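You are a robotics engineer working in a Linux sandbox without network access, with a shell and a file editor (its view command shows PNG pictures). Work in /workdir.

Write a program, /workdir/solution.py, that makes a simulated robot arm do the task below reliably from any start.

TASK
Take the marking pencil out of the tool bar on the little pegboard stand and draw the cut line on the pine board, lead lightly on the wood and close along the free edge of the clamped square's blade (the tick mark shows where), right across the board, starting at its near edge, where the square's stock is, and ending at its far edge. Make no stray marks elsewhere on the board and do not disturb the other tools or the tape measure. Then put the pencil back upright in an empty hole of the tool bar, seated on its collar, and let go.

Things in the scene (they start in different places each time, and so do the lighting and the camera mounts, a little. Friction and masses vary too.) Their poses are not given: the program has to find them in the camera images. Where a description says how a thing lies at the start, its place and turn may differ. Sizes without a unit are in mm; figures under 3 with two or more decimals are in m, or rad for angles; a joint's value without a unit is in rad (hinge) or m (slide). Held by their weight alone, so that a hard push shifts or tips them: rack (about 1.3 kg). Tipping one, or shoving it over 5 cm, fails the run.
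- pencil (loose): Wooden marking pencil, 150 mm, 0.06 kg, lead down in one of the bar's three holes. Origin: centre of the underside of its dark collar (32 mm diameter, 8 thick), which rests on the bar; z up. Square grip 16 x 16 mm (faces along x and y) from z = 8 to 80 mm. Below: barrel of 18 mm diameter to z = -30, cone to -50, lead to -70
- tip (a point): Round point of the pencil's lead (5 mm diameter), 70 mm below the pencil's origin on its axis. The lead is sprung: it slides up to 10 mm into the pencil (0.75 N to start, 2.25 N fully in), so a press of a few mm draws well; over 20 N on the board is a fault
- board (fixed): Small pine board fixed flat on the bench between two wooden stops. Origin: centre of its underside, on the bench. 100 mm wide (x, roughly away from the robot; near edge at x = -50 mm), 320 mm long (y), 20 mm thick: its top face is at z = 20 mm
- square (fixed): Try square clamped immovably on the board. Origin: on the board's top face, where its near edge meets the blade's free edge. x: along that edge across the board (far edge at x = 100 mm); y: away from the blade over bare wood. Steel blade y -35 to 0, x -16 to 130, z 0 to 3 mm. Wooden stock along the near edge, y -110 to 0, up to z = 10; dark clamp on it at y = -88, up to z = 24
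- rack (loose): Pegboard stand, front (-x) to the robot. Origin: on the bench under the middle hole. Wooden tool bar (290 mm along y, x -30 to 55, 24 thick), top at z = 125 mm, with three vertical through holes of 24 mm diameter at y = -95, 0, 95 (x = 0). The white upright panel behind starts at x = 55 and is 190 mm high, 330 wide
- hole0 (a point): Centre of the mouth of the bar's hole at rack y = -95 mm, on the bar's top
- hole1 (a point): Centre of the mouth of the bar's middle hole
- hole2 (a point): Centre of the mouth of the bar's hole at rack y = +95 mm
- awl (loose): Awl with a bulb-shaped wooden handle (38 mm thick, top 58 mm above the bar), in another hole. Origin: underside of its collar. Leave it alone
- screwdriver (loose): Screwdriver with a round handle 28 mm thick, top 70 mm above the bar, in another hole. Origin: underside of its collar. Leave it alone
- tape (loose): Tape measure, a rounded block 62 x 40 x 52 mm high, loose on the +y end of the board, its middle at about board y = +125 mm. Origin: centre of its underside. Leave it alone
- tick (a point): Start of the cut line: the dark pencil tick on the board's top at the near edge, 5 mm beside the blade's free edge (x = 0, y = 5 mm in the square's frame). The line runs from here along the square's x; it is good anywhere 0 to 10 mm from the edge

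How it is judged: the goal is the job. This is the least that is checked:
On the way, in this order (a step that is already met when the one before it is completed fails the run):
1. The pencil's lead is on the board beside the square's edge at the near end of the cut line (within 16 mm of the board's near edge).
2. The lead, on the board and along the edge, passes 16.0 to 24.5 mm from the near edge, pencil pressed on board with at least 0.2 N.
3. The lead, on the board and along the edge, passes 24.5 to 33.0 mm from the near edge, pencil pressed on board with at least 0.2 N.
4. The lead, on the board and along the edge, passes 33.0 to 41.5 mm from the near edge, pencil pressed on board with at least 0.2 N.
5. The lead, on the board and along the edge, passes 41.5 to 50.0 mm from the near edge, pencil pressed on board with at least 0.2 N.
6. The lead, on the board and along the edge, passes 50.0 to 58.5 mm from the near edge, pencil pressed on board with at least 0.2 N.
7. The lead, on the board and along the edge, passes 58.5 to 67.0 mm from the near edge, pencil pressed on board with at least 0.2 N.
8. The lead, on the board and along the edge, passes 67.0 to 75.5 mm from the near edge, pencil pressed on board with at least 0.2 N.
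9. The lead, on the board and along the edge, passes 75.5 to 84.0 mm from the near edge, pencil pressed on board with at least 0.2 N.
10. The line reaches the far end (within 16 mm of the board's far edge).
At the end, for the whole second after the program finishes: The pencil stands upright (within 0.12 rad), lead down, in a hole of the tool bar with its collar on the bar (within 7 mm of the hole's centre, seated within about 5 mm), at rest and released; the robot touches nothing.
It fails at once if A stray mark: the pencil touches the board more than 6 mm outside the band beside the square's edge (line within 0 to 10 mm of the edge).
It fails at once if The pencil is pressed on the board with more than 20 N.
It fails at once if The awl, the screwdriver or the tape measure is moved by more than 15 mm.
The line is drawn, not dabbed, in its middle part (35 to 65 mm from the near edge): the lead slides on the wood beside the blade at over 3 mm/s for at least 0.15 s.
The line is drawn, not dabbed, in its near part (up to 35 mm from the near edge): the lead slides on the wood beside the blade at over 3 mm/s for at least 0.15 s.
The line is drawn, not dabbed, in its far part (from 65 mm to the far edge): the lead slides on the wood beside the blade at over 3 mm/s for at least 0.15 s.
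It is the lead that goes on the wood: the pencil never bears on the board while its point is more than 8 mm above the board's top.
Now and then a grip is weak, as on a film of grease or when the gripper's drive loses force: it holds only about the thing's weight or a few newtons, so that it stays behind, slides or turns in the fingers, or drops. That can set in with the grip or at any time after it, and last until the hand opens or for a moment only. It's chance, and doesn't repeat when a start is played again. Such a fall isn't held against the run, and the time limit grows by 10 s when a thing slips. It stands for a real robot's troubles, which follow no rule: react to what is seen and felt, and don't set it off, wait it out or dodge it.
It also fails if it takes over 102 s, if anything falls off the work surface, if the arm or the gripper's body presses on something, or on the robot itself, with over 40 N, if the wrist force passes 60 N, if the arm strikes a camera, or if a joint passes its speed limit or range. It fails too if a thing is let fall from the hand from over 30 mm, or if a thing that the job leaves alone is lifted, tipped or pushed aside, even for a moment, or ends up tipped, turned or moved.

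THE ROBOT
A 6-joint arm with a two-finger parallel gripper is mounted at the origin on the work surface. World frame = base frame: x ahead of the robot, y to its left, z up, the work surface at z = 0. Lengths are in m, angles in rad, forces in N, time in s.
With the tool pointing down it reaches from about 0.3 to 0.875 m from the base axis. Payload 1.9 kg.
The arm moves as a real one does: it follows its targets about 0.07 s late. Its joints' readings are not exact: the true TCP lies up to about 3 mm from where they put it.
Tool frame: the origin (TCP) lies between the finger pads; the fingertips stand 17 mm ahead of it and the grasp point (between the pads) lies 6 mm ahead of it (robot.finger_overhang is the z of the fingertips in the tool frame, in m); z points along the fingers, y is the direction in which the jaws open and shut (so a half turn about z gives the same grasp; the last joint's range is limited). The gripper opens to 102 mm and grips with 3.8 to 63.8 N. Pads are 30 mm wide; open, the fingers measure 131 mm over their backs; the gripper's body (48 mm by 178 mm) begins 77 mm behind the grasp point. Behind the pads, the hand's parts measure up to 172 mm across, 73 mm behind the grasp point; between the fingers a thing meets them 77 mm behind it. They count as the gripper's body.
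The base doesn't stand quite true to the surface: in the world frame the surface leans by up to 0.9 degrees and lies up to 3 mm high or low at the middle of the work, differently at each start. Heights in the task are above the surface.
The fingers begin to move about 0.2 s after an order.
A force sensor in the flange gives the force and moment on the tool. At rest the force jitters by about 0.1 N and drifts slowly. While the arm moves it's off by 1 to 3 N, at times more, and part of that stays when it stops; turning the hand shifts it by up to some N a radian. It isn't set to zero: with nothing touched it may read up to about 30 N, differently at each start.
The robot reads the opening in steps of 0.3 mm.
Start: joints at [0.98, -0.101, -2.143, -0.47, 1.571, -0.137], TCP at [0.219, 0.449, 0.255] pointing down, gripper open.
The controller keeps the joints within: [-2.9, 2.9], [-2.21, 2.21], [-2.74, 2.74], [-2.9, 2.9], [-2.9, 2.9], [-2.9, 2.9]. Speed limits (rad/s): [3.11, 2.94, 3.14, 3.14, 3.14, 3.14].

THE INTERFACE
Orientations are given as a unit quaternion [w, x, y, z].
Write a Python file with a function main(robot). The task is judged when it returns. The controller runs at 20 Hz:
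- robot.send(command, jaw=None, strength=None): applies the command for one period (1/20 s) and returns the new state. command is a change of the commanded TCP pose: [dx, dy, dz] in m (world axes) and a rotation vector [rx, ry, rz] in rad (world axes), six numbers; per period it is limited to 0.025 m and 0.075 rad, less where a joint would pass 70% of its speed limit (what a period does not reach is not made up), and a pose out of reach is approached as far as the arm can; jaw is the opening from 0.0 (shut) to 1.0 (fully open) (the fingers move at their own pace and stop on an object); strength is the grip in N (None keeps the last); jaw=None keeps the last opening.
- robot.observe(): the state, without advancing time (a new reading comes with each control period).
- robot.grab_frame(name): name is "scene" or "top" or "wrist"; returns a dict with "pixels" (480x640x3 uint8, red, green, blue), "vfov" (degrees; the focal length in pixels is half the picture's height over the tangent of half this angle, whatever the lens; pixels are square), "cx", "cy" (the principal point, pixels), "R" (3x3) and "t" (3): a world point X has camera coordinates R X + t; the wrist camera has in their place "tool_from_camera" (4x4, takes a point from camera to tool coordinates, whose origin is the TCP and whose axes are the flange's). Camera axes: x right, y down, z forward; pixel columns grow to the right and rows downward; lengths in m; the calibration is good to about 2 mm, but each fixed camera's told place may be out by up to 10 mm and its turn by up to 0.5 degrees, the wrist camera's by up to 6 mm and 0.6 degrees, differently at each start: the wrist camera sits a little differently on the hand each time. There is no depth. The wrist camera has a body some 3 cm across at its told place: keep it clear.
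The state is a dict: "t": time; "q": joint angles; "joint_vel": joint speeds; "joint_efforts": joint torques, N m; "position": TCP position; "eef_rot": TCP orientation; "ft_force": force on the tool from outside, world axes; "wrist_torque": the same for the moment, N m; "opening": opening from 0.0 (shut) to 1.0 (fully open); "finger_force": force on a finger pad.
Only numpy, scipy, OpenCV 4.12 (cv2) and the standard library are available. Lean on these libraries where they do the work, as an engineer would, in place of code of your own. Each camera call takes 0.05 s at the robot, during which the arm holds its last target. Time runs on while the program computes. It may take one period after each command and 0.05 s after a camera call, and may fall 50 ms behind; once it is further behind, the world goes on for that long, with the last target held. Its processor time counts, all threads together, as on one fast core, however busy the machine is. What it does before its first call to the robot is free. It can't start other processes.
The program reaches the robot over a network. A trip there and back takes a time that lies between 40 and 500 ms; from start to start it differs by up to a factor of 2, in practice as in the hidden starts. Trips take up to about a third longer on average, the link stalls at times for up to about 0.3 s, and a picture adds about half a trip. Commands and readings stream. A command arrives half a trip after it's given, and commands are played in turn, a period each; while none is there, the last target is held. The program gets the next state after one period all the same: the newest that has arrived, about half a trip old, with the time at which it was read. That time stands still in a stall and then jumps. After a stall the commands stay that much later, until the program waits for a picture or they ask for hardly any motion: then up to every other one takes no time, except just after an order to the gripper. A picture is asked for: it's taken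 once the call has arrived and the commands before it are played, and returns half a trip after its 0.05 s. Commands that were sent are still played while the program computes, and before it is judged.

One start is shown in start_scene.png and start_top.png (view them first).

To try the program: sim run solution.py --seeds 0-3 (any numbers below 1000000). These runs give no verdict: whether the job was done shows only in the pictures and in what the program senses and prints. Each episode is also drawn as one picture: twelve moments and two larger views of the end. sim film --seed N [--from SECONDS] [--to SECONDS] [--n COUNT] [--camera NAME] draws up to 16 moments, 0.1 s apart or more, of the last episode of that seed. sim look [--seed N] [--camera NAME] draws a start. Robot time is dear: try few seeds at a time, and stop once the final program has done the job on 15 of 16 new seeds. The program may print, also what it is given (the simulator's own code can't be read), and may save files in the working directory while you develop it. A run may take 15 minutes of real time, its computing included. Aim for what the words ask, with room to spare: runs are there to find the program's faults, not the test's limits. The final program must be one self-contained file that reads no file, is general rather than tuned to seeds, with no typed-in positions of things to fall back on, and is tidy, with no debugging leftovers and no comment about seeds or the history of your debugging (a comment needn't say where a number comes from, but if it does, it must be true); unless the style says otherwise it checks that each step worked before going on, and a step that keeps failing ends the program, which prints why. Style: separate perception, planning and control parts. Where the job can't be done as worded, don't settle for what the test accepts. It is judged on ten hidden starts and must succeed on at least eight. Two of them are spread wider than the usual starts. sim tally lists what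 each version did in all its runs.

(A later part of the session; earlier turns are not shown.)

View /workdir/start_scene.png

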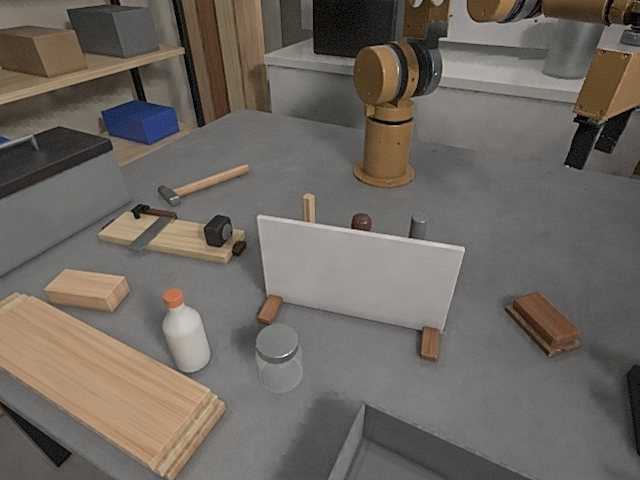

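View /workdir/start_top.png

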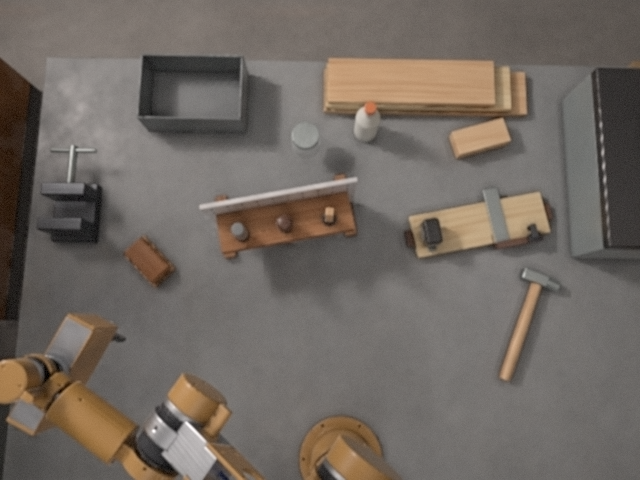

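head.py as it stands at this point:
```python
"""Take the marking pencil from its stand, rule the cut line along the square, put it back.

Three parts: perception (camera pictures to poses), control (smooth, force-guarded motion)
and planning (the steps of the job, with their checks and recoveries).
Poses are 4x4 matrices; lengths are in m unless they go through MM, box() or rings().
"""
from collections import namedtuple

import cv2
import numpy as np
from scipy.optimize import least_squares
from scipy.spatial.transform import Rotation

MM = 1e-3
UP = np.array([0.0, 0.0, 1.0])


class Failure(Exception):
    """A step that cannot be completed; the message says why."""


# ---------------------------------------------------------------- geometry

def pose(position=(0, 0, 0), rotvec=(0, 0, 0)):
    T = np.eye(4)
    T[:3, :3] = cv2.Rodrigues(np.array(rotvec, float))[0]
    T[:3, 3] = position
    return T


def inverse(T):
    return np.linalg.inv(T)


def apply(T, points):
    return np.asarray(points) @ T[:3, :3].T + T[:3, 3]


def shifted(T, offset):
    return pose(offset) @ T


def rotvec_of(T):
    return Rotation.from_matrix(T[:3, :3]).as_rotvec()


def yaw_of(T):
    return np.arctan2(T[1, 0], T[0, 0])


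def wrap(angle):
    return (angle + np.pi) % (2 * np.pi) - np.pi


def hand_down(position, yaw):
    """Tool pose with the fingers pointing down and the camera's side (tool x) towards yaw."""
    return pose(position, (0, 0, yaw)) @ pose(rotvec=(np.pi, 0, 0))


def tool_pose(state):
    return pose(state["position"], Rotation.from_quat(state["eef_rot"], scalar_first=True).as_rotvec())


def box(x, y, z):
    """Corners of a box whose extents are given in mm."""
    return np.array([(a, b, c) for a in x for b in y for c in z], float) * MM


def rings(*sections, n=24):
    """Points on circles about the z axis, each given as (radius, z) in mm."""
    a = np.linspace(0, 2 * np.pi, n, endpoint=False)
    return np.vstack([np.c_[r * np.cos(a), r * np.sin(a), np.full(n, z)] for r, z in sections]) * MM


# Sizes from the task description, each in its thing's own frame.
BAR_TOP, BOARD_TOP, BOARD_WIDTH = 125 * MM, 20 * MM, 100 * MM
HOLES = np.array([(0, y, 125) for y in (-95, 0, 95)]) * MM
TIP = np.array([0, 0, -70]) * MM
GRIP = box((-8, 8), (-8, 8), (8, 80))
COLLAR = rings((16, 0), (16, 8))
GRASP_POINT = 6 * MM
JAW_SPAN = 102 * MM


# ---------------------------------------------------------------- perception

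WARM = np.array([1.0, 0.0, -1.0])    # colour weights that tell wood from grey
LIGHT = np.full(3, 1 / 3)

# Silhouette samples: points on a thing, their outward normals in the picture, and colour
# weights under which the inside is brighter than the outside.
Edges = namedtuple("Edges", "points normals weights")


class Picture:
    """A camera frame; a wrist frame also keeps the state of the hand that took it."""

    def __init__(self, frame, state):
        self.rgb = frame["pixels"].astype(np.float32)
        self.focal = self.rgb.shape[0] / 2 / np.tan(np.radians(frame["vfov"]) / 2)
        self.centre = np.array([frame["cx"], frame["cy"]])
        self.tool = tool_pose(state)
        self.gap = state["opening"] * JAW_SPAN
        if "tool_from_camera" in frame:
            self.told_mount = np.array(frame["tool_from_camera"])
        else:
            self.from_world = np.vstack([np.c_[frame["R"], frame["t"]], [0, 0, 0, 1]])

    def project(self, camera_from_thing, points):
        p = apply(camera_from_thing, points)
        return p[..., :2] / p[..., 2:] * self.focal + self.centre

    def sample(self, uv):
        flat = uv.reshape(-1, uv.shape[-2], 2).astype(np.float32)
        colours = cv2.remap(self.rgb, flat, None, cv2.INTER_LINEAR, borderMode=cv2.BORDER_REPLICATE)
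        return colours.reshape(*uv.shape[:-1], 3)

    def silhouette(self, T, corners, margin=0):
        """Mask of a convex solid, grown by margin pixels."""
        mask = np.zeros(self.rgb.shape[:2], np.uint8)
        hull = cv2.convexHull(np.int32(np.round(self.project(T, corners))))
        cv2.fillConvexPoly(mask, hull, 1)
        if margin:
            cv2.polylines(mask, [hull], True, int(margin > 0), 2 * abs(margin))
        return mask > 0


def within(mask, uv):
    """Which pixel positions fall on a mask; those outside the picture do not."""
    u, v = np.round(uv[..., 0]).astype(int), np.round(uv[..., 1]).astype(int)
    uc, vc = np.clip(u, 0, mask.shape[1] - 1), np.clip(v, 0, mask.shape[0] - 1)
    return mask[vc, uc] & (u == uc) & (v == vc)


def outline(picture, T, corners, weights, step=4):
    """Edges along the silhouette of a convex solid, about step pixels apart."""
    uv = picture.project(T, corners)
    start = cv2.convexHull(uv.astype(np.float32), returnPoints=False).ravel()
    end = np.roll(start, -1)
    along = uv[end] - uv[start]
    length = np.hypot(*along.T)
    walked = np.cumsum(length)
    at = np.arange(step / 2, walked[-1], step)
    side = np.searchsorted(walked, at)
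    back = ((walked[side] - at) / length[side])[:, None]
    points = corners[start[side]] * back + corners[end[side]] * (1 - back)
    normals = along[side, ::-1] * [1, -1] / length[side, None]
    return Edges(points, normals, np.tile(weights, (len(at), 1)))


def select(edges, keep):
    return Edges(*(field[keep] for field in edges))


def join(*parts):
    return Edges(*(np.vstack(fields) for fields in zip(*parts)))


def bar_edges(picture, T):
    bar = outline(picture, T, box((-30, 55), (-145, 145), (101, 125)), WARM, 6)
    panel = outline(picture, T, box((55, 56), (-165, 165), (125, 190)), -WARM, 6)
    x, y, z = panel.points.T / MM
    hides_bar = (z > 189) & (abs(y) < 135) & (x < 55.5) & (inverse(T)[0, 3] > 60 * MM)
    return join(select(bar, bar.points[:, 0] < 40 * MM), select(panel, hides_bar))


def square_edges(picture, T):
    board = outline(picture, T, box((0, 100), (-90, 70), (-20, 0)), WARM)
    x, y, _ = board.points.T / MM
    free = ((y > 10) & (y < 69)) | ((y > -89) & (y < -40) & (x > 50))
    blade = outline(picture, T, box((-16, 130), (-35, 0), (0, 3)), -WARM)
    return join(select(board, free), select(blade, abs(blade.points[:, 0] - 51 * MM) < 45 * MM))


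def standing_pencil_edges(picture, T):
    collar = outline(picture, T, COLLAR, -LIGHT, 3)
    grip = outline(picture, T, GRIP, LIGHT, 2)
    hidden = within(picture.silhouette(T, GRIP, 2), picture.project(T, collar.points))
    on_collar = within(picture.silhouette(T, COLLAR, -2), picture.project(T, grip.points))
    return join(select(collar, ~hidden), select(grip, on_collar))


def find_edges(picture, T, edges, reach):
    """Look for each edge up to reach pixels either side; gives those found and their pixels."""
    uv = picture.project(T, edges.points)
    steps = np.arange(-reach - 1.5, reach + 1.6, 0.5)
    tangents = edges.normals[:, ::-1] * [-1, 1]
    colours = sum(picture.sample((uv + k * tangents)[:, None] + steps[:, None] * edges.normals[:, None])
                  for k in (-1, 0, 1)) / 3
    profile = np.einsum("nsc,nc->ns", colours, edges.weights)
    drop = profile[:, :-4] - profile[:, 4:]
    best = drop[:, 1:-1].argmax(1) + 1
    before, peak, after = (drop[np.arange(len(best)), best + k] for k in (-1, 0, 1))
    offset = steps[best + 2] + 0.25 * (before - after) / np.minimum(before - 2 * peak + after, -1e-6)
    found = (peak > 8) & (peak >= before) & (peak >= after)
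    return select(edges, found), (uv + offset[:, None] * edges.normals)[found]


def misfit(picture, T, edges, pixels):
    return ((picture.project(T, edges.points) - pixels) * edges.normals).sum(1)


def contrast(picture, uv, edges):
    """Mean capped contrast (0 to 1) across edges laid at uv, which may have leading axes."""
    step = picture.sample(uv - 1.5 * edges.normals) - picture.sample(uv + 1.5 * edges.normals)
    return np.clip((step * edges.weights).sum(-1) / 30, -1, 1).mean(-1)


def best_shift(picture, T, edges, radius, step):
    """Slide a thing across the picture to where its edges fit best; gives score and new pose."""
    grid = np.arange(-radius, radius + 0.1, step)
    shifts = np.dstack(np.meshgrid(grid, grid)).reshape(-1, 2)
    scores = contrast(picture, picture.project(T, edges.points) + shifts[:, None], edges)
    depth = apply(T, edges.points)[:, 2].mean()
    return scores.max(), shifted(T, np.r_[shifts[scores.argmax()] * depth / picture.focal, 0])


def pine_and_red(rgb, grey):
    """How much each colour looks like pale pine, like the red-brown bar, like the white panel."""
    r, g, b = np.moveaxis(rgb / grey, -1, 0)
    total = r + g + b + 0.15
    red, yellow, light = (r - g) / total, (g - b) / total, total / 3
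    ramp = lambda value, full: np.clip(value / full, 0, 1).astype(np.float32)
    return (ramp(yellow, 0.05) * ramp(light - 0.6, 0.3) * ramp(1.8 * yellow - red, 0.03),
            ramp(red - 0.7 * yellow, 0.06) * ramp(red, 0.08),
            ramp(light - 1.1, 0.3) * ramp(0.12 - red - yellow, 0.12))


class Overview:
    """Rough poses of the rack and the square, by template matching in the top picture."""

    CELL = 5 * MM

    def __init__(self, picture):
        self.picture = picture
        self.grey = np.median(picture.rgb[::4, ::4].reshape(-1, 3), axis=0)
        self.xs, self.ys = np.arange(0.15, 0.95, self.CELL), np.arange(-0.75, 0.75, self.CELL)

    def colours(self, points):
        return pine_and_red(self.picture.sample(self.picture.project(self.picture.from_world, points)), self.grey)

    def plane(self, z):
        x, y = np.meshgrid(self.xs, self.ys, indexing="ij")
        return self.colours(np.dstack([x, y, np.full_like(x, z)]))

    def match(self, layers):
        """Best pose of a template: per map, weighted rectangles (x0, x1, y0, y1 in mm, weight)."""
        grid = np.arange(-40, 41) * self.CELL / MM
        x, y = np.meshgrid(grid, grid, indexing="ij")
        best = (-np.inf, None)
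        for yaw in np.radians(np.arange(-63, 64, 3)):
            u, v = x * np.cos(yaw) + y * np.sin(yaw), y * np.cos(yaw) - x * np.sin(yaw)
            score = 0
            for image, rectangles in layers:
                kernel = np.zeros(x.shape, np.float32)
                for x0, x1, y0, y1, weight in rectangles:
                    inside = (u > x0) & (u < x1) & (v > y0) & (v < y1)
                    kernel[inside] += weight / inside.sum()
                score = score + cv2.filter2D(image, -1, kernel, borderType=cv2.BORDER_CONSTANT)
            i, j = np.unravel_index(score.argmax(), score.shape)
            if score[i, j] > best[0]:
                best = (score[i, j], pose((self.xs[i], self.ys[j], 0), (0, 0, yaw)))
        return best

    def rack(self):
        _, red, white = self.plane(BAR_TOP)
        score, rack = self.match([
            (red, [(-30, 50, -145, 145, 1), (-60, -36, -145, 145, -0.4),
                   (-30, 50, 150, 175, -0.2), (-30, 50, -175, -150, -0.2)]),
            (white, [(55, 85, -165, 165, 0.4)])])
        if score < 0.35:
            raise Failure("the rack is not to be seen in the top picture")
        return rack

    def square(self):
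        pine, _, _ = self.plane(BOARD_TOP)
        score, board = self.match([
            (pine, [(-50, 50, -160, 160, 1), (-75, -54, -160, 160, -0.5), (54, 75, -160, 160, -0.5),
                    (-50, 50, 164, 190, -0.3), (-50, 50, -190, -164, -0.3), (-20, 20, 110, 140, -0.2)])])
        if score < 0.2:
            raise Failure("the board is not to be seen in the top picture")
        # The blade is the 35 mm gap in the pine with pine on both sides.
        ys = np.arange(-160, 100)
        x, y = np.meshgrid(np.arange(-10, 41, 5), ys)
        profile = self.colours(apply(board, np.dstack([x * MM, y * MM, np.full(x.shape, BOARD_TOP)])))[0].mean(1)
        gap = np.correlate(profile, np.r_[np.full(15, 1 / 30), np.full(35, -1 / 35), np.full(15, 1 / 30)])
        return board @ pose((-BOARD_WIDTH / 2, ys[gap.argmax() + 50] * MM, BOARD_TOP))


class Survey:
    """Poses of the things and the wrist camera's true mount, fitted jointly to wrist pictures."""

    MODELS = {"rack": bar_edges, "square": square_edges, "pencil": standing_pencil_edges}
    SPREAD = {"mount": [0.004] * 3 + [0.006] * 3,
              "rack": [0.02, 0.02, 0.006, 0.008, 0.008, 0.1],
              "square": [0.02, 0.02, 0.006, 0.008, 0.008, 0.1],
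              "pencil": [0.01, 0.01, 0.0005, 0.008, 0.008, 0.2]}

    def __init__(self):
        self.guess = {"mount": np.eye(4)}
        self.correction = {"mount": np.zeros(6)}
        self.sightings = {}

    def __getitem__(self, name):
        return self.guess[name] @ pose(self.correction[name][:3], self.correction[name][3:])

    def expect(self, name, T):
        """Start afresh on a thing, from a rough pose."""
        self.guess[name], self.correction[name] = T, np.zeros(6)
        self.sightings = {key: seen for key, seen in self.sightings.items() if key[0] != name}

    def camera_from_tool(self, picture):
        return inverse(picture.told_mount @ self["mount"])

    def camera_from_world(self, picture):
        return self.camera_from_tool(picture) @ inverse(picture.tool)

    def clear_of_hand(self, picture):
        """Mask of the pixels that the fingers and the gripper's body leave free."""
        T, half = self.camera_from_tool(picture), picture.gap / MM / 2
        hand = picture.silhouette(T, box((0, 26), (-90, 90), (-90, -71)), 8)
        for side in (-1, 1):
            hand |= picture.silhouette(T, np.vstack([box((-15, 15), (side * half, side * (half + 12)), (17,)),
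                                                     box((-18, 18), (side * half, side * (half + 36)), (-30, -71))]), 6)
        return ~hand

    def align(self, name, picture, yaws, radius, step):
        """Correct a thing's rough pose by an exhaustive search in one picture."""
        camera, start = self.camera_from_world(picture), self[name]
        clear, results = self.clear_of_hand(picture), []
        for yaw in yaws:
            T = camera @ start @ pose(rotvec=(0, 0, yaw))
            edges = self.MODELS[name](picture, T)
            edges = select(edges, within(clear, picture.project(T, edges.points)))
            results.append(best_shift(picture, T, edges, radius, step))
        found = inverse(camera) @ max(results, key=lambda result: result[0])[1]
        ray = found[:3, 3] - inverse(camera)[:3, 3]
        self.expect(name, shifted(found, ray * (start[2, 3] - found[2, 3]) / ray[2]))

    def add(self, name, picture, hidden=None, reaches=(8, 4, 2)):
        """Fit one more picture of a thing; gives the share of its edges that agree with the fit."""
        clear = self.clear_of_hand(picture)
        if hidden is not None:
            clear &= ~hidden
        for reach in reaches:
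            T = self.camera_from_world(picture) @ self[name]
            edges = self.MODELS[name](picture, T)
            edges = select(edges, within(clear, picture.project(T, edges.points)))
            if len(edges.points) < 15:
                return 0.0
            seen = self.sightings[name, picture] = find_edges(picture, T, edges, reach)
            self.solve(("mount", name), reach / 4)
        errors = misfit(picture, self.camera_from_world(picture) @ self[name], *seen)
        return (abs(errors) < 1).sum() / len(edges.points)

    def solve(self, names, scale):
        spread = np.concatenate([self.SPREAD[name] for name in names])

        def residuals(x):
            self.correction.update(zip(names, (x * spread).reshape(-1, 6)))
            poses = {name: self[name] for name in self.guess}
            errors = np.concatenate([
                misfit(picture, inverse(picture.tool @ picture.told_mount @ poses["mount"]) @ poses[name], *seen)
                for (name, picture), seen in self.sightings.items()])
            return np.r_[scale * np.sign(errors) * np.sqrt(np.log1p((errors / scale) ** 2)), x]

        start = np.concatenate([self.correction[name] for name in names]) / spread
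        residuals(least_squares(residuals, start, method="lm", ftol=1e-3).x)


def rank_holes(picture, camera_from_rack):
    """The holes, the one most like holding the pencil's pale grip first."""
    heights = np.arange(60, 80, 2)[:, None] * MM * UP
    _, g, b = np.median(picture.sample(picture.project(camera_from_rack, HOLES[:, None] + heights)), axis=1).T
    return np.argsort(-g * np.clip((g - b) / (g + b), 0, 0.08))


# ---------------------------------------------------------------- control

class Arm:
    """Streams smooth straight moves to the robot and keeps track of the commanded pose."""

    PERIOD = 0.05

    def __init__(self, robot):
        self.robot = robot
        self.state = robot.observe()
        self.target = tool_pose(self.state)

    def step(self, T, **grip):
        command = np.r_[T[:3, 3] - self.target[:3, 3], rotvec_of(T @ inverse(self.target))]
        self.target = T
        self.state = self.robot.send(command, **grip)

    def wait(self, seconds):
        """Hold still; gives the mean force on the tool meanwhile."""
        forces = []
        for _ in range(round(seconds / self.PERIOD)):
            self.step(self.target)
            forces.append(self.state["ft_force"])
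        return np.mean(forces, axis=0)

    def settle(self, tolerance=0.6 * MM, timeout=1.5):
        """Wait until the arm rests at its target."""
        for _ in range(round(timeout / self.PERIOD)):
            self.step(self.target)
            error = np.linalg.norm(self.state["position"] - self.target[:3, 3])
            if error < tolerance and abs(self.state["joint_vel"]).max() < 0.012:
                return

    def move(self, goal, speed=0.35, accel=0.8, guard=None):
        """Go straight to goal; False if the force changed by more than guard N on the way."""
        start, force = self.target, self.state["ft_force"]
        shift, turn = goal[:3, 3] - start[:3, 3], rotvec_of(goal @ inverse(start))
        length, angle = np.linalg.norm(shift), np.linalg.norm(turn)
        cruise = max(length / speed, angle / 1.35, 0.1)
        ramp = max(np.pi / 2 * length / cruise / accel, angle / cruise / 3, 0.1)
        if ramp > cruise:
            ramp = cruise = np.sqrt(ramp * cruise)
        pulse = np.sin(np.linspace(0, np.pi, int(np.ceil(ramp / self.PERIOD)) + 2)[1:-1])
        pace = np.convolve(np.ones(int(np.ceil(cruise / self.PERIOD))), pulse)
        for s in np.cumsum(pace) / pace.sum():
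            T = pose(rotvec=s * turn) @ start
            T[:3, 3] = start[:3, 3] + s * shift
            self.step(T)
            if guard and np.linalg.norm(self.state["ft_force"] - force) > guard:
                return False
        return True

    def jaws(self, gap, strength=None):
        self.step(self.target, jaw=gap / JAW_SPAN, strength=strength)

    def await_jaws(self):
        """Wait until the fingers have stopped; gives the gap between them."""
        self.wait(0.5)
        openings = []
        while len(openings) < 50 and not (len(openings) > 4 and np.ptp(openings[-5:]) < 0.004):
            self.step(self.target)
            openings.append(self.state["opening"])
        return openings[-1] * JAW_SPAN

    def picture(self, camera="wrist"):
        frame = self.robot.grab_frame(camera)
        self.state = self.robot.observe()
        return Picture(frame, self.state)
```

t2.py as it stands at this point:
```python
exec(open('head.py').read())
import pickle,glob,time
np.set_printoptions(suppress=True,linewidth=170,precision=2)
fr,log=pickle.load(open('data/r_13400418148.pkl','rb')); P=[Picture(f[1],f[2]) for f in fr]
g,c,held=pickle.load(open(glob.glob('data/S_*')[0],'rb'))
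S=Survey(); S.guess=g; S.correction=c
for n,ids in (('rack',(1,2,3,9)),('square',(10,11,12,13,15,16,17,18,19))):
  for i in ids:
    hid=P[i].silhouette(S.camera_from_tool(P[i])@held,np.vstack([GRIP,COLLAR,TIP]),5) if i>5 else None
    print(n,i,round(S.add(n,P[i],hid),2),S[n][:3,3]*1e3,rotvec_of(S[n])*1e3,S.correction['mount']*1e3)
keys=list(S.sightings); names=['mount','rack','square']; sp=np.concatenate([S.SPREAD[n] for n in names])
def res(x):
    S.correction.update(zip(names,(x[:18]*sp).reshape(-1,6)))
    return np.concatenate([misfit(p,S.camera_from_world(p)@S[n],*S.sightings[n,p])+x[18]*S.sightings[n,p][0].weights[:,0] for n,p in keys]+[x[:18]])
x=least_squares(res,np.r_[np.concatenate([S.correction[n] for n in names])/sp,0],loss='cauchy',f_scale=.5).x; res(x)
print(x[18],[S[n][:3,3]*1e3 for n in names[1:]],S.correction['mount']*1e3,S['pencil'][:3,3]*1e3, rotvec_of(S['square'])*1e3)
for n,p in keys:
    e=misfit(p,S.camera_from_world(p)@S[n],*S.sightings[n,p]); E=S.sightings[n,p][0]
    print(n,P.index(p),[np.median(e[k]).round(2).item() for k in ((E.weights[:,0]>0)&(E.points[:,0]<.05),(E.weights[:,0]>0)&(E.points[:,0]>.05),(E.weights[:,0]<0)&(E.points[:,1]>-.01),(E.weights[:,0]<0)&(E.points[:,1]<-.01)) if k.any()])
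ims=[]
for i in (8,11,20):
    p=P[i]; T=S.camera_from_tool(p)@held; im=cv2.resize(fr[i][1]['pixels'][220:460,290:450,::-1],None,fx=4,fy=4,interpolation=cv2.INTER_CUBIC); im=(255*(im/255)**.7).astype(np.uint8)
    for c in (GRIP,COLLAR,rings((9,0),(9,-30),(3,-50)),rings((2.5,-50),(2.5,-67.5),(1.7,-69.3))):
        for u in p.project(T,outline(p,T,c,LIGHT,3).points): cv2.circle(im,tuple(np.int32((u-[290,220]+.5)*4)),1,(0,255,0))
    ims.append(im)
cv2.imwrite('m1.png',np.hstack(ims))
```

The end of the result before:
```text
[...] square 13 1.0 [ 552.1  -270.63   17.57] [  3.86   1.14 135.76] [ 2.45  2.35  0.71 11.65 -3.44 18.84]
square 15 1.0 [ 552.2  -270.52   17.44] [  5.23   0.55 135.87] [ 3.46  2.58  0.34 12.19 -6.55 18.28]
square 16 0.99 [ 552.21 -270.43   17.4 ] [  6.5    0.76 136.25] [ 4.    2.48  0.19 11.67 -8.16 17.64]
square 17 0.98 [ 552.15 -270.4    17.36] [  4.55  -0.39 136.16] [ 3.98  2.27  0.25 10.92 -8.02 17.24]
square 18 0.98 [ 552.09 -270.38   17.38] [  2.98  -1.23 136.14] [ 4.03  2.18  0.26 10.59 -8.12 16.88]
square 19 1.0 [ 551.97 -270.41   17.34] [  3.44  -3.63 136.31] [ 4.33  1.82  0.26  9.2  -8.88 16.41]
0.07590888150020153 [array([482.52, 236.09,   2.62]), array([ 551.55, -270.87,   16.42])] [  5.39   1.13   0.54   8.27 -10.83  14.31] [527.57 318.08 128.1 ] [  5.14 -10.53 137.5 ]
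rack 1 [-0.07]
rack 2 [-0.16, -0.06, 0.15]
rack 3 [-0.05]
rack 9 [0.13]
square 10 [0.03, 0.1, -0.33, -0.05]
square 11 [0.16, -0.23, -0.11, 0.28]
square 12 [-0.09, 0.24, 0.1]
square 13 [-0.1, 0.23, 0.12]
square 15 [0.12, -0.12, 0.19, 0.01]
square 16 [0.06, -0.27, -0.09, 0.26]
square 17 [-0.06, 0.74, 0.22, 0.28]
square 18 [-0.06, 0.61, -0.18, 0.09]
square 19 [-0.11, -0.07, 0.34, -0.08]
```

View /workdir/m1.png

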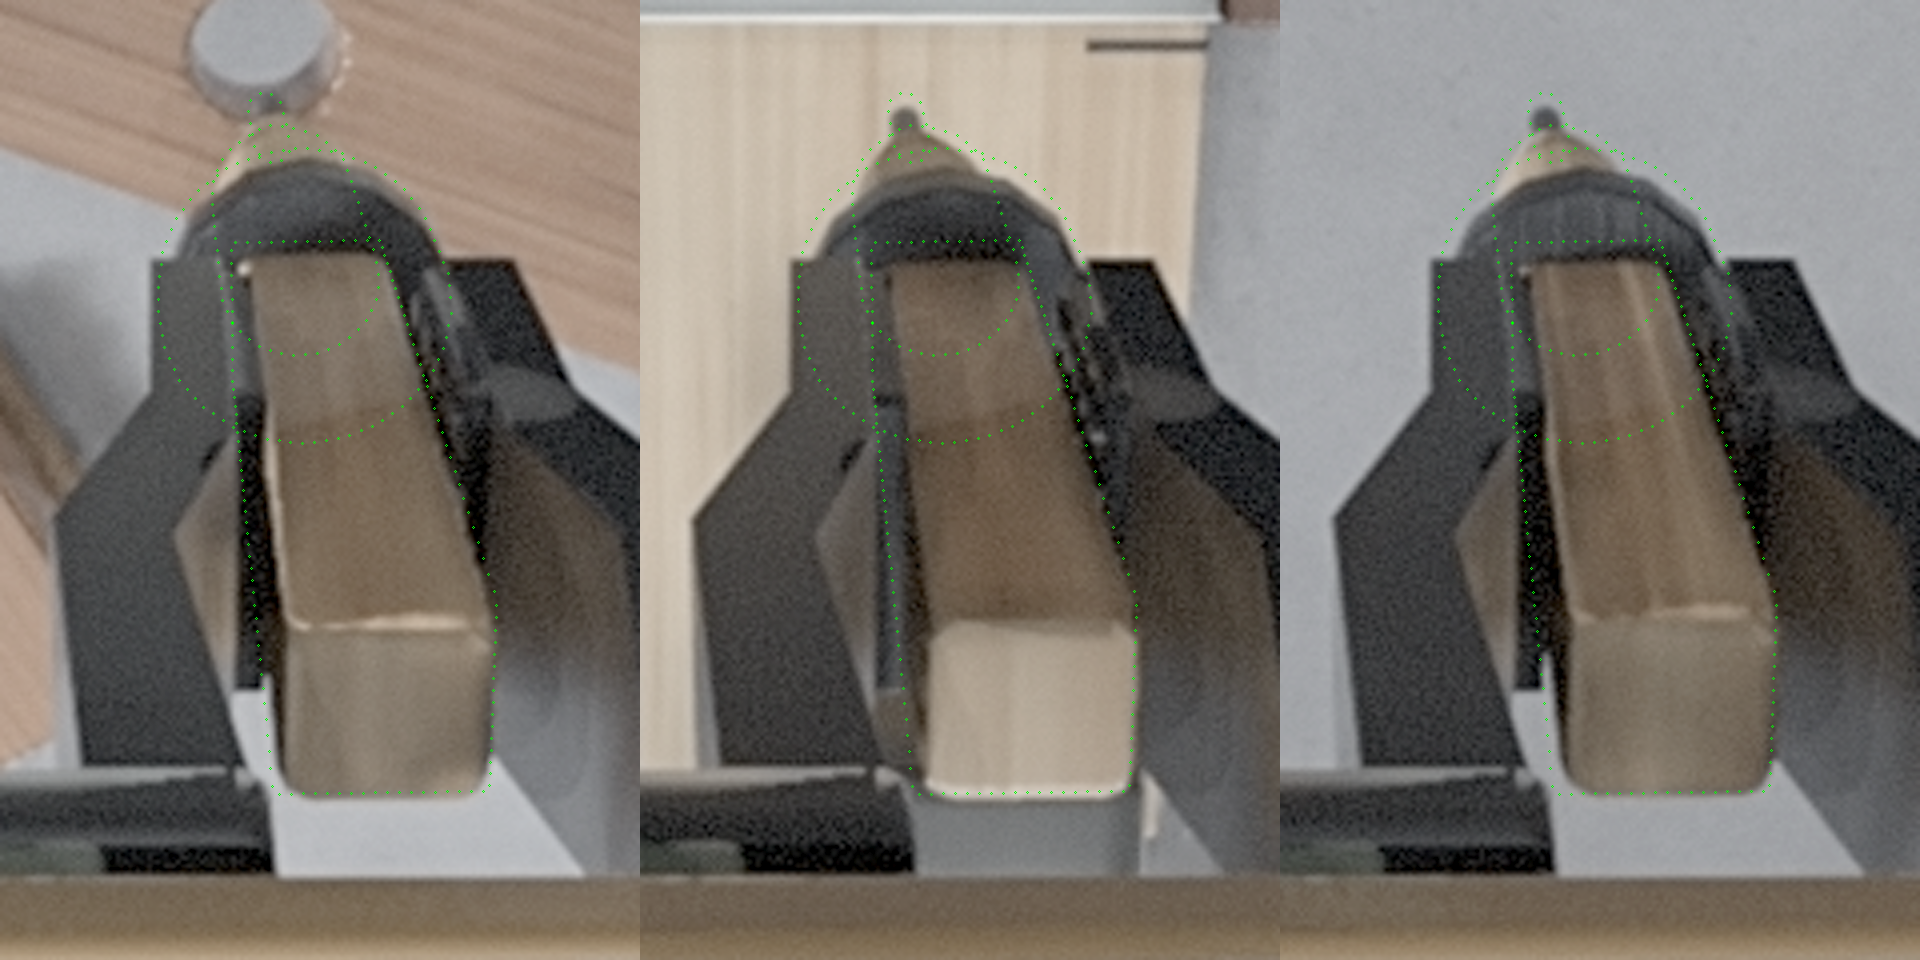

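```bash
cd /workdir; python3 - <<'E'
s=open('head.py').read()
a=s.index('class Survey:'); b=s.index('def rank_holes')
new='''def fit_edges(picture, model, place, spread, reaches):
    """Fit a model to one picture.

    place(x) is the thing's pose in the camera's frame for parameters x, which are expected
    within spread of zero. Gives x, its covariance and the share of the edges that agree.
    """
    spread = np.array(spread)
    x, covariance, agreement = np.zeros(len(spread)), np.diag(spread ** 2), 0.0
    for reach in reaches:
        edges = model(picture, place(x))
        if len(edges.points) < 15:
            break
        seen, scale = find_edges(picture, place(x), edges, reach), max(reach / 4, 0.6)

        def residuals(y):
            errors = misfit(picture, place(y * spread), *seen) / scale
            return np.r_[scale * np.sign(errors) * np.sqrt(np.log1p(errors ** 2)), y]

        fit = least_squares(residuals, x / spread, ftol=1e-4)
        x, covariance = fit.x * spread, inverse(fit.jac.T @ fit.jac) * np.outer(spread, spread)
        agreement = (abs(misfit(picture, place(x), *seen)) < 1.2).sum() / len(edges.points)
    return x, covariance, agreement


class Survey:
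    """Poses of the things and the wrist camera's true mount, fitted jointly to wrist pictures."""

    SPREAD = {"mount": [0.003] * 3 + [0.005] * 3,
              "rack": [0.02, 0.02, 0.008, 0.008, 0.008, 0.1],
              "square": [0.02, 0.02, 0.008, 0.008, 0.008, 0.1],
              "pencil": [0.01, 0.01, 0.0007, 0.005, 0.005, 0.2],
              "fallen": [0.01, 0.01, 0.01, 0.15, 0.15, 0.2]}
    MODELS = {"rack": bar_edges, "square": square_edges, "pencil": standing_pencil_edges,
              "fallen": fallen_pencil_edges}
    ARM_ERROR = np.array([0.0004] * 3 + [0.0015] * 3)    # of the hand's pose, from picture to picture

    def __init__(self):
        self.guess = {"mount": np.eye(4)}
        self.correction = {"mount": np.zeros(6)}
        self.sightings = []

    def __getitem__(self, name):
        return self.guess[name] @ nudge(self.correction[name])

    def forget(self, name):
        self.sightings = [sighting for sighting in self.sightings if sighting[0] != name]

    def expect(self, name, T):
        """Start afresh on a thing, from a rough pose."""
        self.forget(name)
        self.guess[name], self.correction[name] = T, np.zeros(6)

    def camera_from_tool(self, picture):
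        return inverse(picture.told_mount @ self["mount"])

    def camera_from_world(self, picture):
        return self.camera_from_tool(picture) @ inverse(picture.tool)

    def visible_model(self, name, picture):
        """A thing's model less the edges that the hand, and what it may hold, can hide."""
        T = self.camera_from_tool(picture)
        hidden = hand_mask(picture, T, 6)
        if picture.gap < 20 * MM:
            hidden |= picture.silhouette(T, box((-16, 16), (-16, 16), (-40, 120)), 4)
        return lambda picture, T: seen_past(hidden, picture, T, self.MODELS[name](picture, T))

    def align(self, name, picture, turns, radius, step):
        """Correct a rough pose by an exhaustive search over shifts and turns about the vertical."""
        camera, start = self.camera_from_world(picture), self[name]
        model, results = self.visible_model(name, picture), []
        for turn in np.radians(turns):
            T = camera @ turned(start, turn)
            edges = model(picture, T)
            if len(edges.points):
                results.append(best_shift(picture, T, edges, radius, step))
        if results:
            found = inverse(camera) @ max(results, key=lambda result: result[0])[1]
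            ray = found[:3, 3] - inverse(camera)[:3, 3]
            self.expect(name, shifted(found, ray * (start[2, 3] - found[2, 3]) / ray[2]))

    def add(self, name, picture, reaches=(8, 4, 2), needed=0.4):
        """Take in one more picture of a thing; False, and no change, if too few edges agree."""
        T = self.camera_from_world(picture) @ self[name]
        spread = np.array(self.SPREAD[name])
        x, covariance, agreement = fit_edges(picture, self.visible_model(name, picture),
                                             lambda x: T @ nudge(x), spread, reaches)
        if agreement < needed:
            return False
        tool = inverse(self[name]) @ picture.tool
        R = tool[:3, :3]
        lever = np.block([[R, np.cross(tool[:3, 3], R.T).T], [np.zeros((3, 3)), R]]) * self.ARM_ERROR
        whiten = inverse(np.linalg.cholesky(covariance + lever @ lever.T))
        self.sightings.append((name, picture.tool @ picture.told_mount, T @ nudge(x), whiten))
        self.adjust()
        return True

    def adjust(self):
        names = ["mount"] + sorted({sighting[0] for sighting in self.sightings})
        spread = np.concatenate([self.SPREAD[name] for name in names])

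        def residuals(x):
            self.correction.update(zip(names, (x * spread).reshape(-1, 6)))
            poses = {name: self[name] for name in names}
            gaps = [(whiten, inverse(told @ poses["mount"] @ seen) @ poses[name])
                    for name, told, seen, whiten in self.sightings]
            return np.concatenate([whiten @ np.r_[gap[:3, 3], small_turn(gap)] for whiten, gap in gaps] + [x])

        start = np.concatenate([self.correction[name] for name in names]) / spread
        residuals(least_squares(residuals, start, ftol=1e-4).x)


def slipped(held, x):
    """The pencil's pose in the hand after a shift (x[:3]) and a turn (x[3]) between the pads."""
    return pose(GRASP_POINT * UP + x[:3], (0, x[3], 0)) @ pose(-GRASP_POINT * UP) @ held


def track_held(picture, camera_from_tool, held, press=0.0):
    """The pencil's pose in the hand, starting from its last known one; None if it is not seen."""
    hand = hand_mask(picture, camera_from_tool, 2)

    def model(picture, T):
        return held_pencil_edges(picture, T, hand, press)

    def refine(start):
        x, _, agreement = fit_edges(picture, model, lambda x: camera_from_tool @ slipped(start, x),
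                                    (0.001, 0.001, 0.002, 0.02), (3, 2))
        return agreement, slipped(start, x)

    agreement, found = refine(held)
    if agreement > 0.6:
        return found
    candidates, slides = [], np.arange(-25, 50) * MM
    for turn in np.radians(np.arange(-30, 31)):
        start = slipped(held, np.array([0, 0, 0, turn]))
        T = camera_from_tool @ start
        edges = model(picture, T)
        scores = contrast(picture, picture.project(T, edges.points - slides[:, None, None] * UP), edges)
        candidates.append((scores.max(), start @ pose(-slides[scores.argmax()] * UP)))
    candidates.sort(key=lambda candidate: -candidate[0])
    agreement, found = max([(agreement + 0.05, found)] + [refine(start) for _, start in candidates[:4]],
                           key=lambda result: result[0])
    return found if agreement > 0.35 else None


'''
s=s[:a]+new+s[b:]
s=s.replace('''def rotvec_of(T):''','''def nudge(x):
    return pose(x[:3], x[3:])


def turned(T, yaw):
    """T turned on the spot about the vertical."""
    return pose(T[:3, 3], (0, 0, yaw)) @ pose(-T[:3, 3]) @ T


def small_turn(T):
    return np.array([T[2, 1] - T[1, 2], T[0, 2] - T[2, 0], T[1, 0] - T[0, 1]]) / 2


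def rotvec_of(T):''')
s=s.replace('''GRIP = box((-8, 8), (-8, 8), (8, 80))
COLLAR = rings((16, 0), (16, 8))
''','''GRIP = np.vstack([box((-8, 8), (-7, 7), (8, 79)), box((-7, 7), (-8, 8), (8, 79)), box((-7, 7), (-7, 7), (80,))])
COLLAR = rings((15.7, 0), (15.7, 8))
BARREL = rings((9, 0), (9, -30), (3, -50))
LEAD = rings((2.5, -50), (2.5, -67.5), (1.7, -69.3))
''')
a=s.index('def standing_pencil_edges'); b=s.index('def find_edges')
s=s[:a]+'''def seen_past(mask, picture, T, edges):
    """The edges that are in the picture and not behind the mask."""
    return select(edges, within(~mask, picture.project(T, edges.points)))


def hand_mask(picture, camera_from_tool, margin):
    """The pixels that the fingers and the gripper's body cover."""
    half = picture.gap / MM / 2
    mask = picture.silhouette(camera_from_tool, box((0, 26), (-90, 90), (-90, -71)), margin)
    for side in (-1, 1):
        finger = np.vstack([box((-15, 15), side * np.array([half, half + 12]), (17,)),
                            box((-15, 15), side * np.array([half, half + 30]), (-30, -71))])
        mask |= picture.silhouette(camera_from_tool, finger, margin)
    return mask


def standing_pencil_edges(picture, T):
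    collar = outline(picture, T, COLLAR, -LIGHT, 3)
    grip = outline(picture, T, GRIP, LIGHT, 2)
    return join(seen_past(picture.silhouette(T, GRIP, 2), picture, T, collar),
                seen_past(~picture.silhouette(T, COLLAR, -2), picture, T, grip))


def held_pencil_edges(picture, T, hand, press):
    """The pencil seen from its top end, between the fingers, with the lead pressed in by press."""
    grip = outline(picture, T, GRIP, WARM + LIGHT / 2, 2)
    ends = abs(grip.normals[:, 1]) > 0.8
    flank = (grip.normals[:, 0] > 0.8) & (np.arange(len(ends)) % 4 == 0)
    parts, hidden = [select(grip, ends | flank)], hand | picture.silhouette(T, GRIP, 2)
    for solid, weights, step in ((COLLAR, -LIGHT, 3), (BARREL, WARM, 2), (LEAD + press * UP, -LIGHT, 1)):
        parts.append(seen_past(hidden, picture, T, outline(picture, T, solid, weights, step)))
        hidden = hidden | picture.silhouette(T, solid, 1)
    return join(*parts)


def fallen_pencil_edges(picture, T):
    wood = join(outline(picture, T, GRIP, WARM), outline(picture, T, BARREL, WARM))
    collar, lead = outline(picture, T, COLLAR, -LIGHT, 2), outline(picture, T, LEAD, -LIGHT, 2)
    return join(seen_past(picture.silhouette(T, COLLAR, 2), picture, T, wood), collar, lead)


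'''+s[b:]
open('head.py','w').write(s)
E
cat > t2.py <<'E'
exec(open('head.py').read())
import pickle,glob,time
np.set_printoptions(suppress=True,linewidth=170,precision=2)
fr,log=pickle.load(open('data/r_13400418148.pkl','rb')); P=[Picture(f[1],f[2]) for f in fr]
_f=fit_edges
def fit_edges(*a):
    r=_f(*a); print('   agr %.2f'%r[2],end=''); return r
o=Overview(P[0]); S=Survey(); S.expect('rack',o.rack()); S.expect('square',o.square())
def add(n,i,**k):
    t=time.process_time(); print('',n,i,S.add(n,P[i],**k),S[n][:3,3]*1e3,rotvec_of(S[n])*1e3,S.correction['mount']*1e3,round(time.process_time()-t,3))
S.align('rack',P[2],[-2,0,2],28,2); add('rack',2); add('rack',1)
S.align('square',P[11],[-2,0,2],36,2); add('square',11); add('square',10)
add('rack',3); S.expect('pencil',S['rack']@pose(HOLES[2])); S.align('pencil',P[3],np.arange(-45,45,5),6,1); add('pencil',3,reaches=(3,2)); add('rack',4); add('pencil',4,reaches=(3,2));add('pencil',5,reaches=(3,2))
held=inverse(P[6].tool)@S['pencil']; print(held*1e3); S.forget('pencil')
add('square',12)
ims=[]
for i in range(6,21):
    t=time.process_time(); p=P[i]; h=track_held(p,S.camera_from_tool(p),held,0.002 if 14<=i<=17 else 0); held=h
    print('',i,h[:3,3]*1e3,apply(h,TIP)*1e3,apply(inverse(S['square'])@p.tool@h,TIP)*1e3,p.tool[2,3].round(4),round(time.process_time()-t,3))
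    if i in (7,8,11,16,20):
        T=S.camera_from_tool(p)@h; im=cv2.resize(fr[i][1]['pixels'][220:460,320:420,::-1],None,fx=4,fy=4,interpolation=cv2.INTER_CUBIC); im=(255*(im/255)**.7).astype(np.uint8)
        for u in p.project(T,held_pencil_edges(p,T,hand_mask(p,S.camera_from_tool(p),2),0).points): cv2.circle(im,tuple(np.int32((u-[320,220]+.5)*4)),1,(0,255,0))
        ims.append(im)
cv2.imwrite('m1.png',np.hstack(ims))
for i in (8,11,16,20):
  for x in ([0,0,.003,0],[0,0,-.01,0],[0,0,-.025,.1],[0,0,.01,-.05],[0,0,0,.02],[0,0,0,.3]):
    t=time.process_time();h=track_held(P[i],S.camera_from_tool(P[i]),slipped(held,np.array([0,0,0,x[3]]))@pose([0,0,-x[2]])); print('',i,x,None if h is None else apply(h,TIP)*1e3,round(time.process_time()-t,3))
print(track_held(P[21],S.camera_from_tool(P[21]),held))
E
OMP_NUM_THREADS=1 python3 t2.py
```

View /workdir/m1.png

```text
   agr 0.86 rack 2 True [480.84 237.01   2.58] [   5.19    5.53 -495.63] [ 0.03 -0.09  0.35  2.66  1.32  0.38] 0.012
   agr 1.00 rack 1 True [480.45 235.48   2.58] [   4.75    5.4  -495.2 ] [ 1.29 -0.41  0.26  2.89  1.93  0.28] 0.009
   agr 1.00 square 11 True [ 551.92 -271.97   17.96] [  0.34  -0.65 155.52] [ 1.24 -0.33  0.02  2.91  2.08  0.33] 0.012
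   agr 1.00 square 10 True [ 551.55 -272.18   17.89] [ -0.4   -0.7  155.57] [ 1.59 -0.54 -0.06  2.98  1.9   0.22] 0.012
   agr 1.00 rack 3 True [481.01 234.83   2.76] [   4.77    3.8  -502.85] [ 2.4  -0.26  0.02  3.5  -0.29  7.14] 0.015
   agr 0.82 pencil 3 True [527.63 316.69 128.1 ] [   3.39    3.72 -158.77] [ 2.44 -0.39  0.04  3.13 -0.34  7.13] 0.017
   agr 0.81 rack 4 True [480.94 235.11   2.91] [   5.97    4.35 -504.01] [ 2.31 -0.09  0.13  3.94 -0.45  8.21] 0.018
   agr 0.83 pencil 4 True [527.06 317.05 128.12] [   4.08    3.89 -160.92] [ 2.51 -0.14  0.23  3.86 -0.42  7.19] 0.018
   agr 0.60 pencil 5 True [527.01 317.06 128.11] [   4.47    4.02 -164.4 ] [ 2.61 -0.22  0.14  3.51 -0.61  7.01] 0.02
[[ 999.54   29.78    6.14   -1.26]
 [  29.75 -999.55    4.26    1.15]
 [   6.26   -4.08 -999.97   46.82]
 [   0.      0.      0.   1000.  ]]
   agr 1.00 square 12 True [ 551.5  -271.43   17.64] [  0.97  -1.49 145.6 ] [ 2.44  0.1   0.1   4.75 -0.99  8.34] 0.016
   agr 0.34   agr 0.54   agr 0.54   agr 0.43   agr 0.51 6 [-9.32  0.14 65.09] [-19.31  -0.16 134.37] [ 44.36 592.03  22.31] 0.1749 0.112
   agr 0.49   agr 0.56   agr 0.64   agr 0.49   agr 0.57 7 [-8.31  1.   65.85] [-16.98   0.71 135.31] [ 46.33 590.5   36.29] 0.1898 0.097
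   agr 0.53   agr 0.53   agr 0.58   agr 0.62   agr 0.56 8 [-8.36  0.84 64.45] [-17.87   0.54 133.8 ] [ 45.51 591.07 117.72] 0.2698 0.1
   agr 0.52   agr 0.52   agr 0.58   agr 0.52   agr 0.56 9 [-8.01  0.7  63.37] [-17.83   0.4  132.68] [-34.42 651.   119.68] 0.2705 0.096
   agr 0.51   agr 0.59   agr 0.40   agr 0.44   agr 0.38 10 [-10.86   1.09  61.7 ] [-24.6    0.79 130.34] [13.62  6.2  90.09] 0.2382 0.096
   agr 0.48   agr 0.40   agr 0.61   agr 0.56   agr 0.40 11 [-2.1 -0.3 45.2] [ -4.51  -0.6  115.16] [54.38  4.75 44.44] 0.1773 0.097
   agr 0.80 12 [-2.84 -0.29 47.59] [ -4.25  -0.59 117.58] [ 4.53  6.98 11.44] 0.1467 0.006
   agr 0.85 13 [-3.13 -0.22 48.11] [ -4.44  -0.52 118.09] [4.54 7.45 3.17] 0.1389 0.005
   agr 0.75 14 [-3.46 -0.04 49.63] [ -3.95  -0.34 119.62] [ 4.36  7.01 -6.17] 0.1311 0.006
   agr 0.73 15 [-3.63 -0.08 49.2 ] [ -4.6   -0.38 119.19] [35.52  7.98 -5.76] 0.1311 0.007
   agr 0.82 16 [-3.53 -0.12 48.92] [ -4.57  -0.42 118.92] [65.56  8.21 -5.61] 0.1311 0.005
   agr 0.80 17 [-3.47 -0.17 48.76] [ -4.6   -0.47 118.75] [96.59  8.47 -5.57] 0.131 0.005
   agr 0.84 18 [-3.4  -0.21 48.67] [ -4.55  -0.5  118.66] [96.55  8.26  2.51] 0.139 0.005
   agr 0.78 19 [-3.49 -0.2  48.79] [ -4.63  -0.49 118.78] [50.26 33.02 57.48] 0.194 0.005
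   agr 0.70 20 [-3.88  0.01 50.69] [ -5.07  -0.29 120.68] [-134.86  294.78  111.75] 0.2501 0.007
   agr 0.40   agr 0.58   agr 0.53   agr 0.53   agr 0.53 8 [0, 0, 0.003, 0] [-21.92  -0.76 139.26] 0.105
   agr 0.36   agr 0.58   agr 0.53   agr 0.52   agr 0.51 8 [0, 0, -0.01, 0] [-21.92  -0.76 139.26] 0.108
   agr 0.22   agr 0.56   agr 0.54   agr 0.45   agr 0.57 8 [0, 0, -0.025, 0.1] [-22.01  -0.78 139.42] 0.116
   agr 0.40   agr 0.53   agr 0.49   agr 0.53   agr 0.52 8 [0, 0, 0.01, -0.05] [-22.38  -1.08 139.35] 0.111
   agr 0.52   agr 0.53   agr 0.53   agr 0.51   agr 0.49 8 [0, 0, 0, 0.02] [ -1.01  -0.15 119.94] 0.107
   agr 0.07   agr 0.51   agr 0.53   agr 0.49   agr 0.52 8 [0, 0, 0, 0.3] [  5.68  -0.43 113.33] 0.118
   agr 0.56   agr 0.79   agr 0.80   agr 0.79   agr 0.79 11 [0, 0, 0.003, 0] [ -4.63  -0.43 118.91] 0.1
   agr 0.33   agr 0.79   agr 0.80   agr 0.79   agr 0.43 11 [0, 0, -0.01, 0] [ -4.63  -0.43 118.91] 0.101
   agr 0.14   agr 0.80   agr 0.79   agr 0.78   agr 0.79 11 [0, 0, -0.025, 0.1] [ -4.65  -0.43 118.9 ] 0.104
   agr 0.35   agr 0.78   agr 0.78   agr 0.79   agr 0.77 11 [0, 0, 0.01, -0.05] [ -4.62  -0.42 118.95] 0.097
   agr 0.78 11 [0, 0, 0, 0.02] [ -4.69  -0.39 119.15] 0.006
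   agr 0.05   agr 0.80   agr 0.80   agr 0.78   agr 0.76 11 [0, 0, 0, 0.3] [ -4.65  -0.43 118.86] 0.109
   agr 0.49   agr 0.75   agr 0.76   agr 0.67   agr 0.76 16 [0, 0, 0.003, 0] [ -4.91  -0.44 118.75] 0.096
   agr 0.37   agr 0.75   agr 0.76   agr 0.67   agr 0.76 16 [0, 0, -0.01, 0] [ -4.91  -0.44 118.75] 0.104
   agr 0.13   agr 0.75   agr 0.75   agr 0.69   agr 0.75 16 [0, 0, -0.025, 0.1] [ -4.97  -0.49 118.48] 0.109
   agr 0.40   agr 0.75   agr 0.76   agr 0.76   agr 0.67 16 [0, 0, 0.01, -0.05] [ -4.95  -0.49 118.46] 0.104
   agr 0.73 16 [0, 0, 0, 0.02] [ -4.4   -0.31 119.62] 0.009
   agr 0.17   agr 0.75   agr 0.76   agr 0.76   agr 0.68 16 [0, 0, 0, 0.3] [ -4.98  -0.43 118.76] 0.117
   agr 0.68 20 [0, 0, 0.003, 0] [ -5.07  -0.17 121.78] 0.007
   agr 0.41   agr 0.66   agr 0.71   agr 0.66   agr 0.70 20 [0, 0, -0.01, 0] [ -5.12  -0.24 121.03] 0.108
   agr 0.17   agr 0.62   agr 0.71   agr 0.64   agr 0.61 20 [0, 0, -0.025, 0.1] [ -5.1   -0.24 120.99] 0.118
   agr 0.55   agr 0.70   agr 0.70   agr 0.65   agr 0.65 20 [0, 0, 0.01, -0.05] [ -5.12  -0.24 121.02] 0.107
   agr 0.68 20 [0, 0, 0, 0.02] [ -5.04  -0.24 121.18] 0.008
   agr 0.03   agr 0.66   agr 0.63   agr 0.72   agr 0.65 20 [0, 0, 0, 0.3] [ -5.15  -0.25 121.  ] 0.124
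   agr 0.00   agr 0.16   agr 0.16   agr 0.17   agr 0.16None
```

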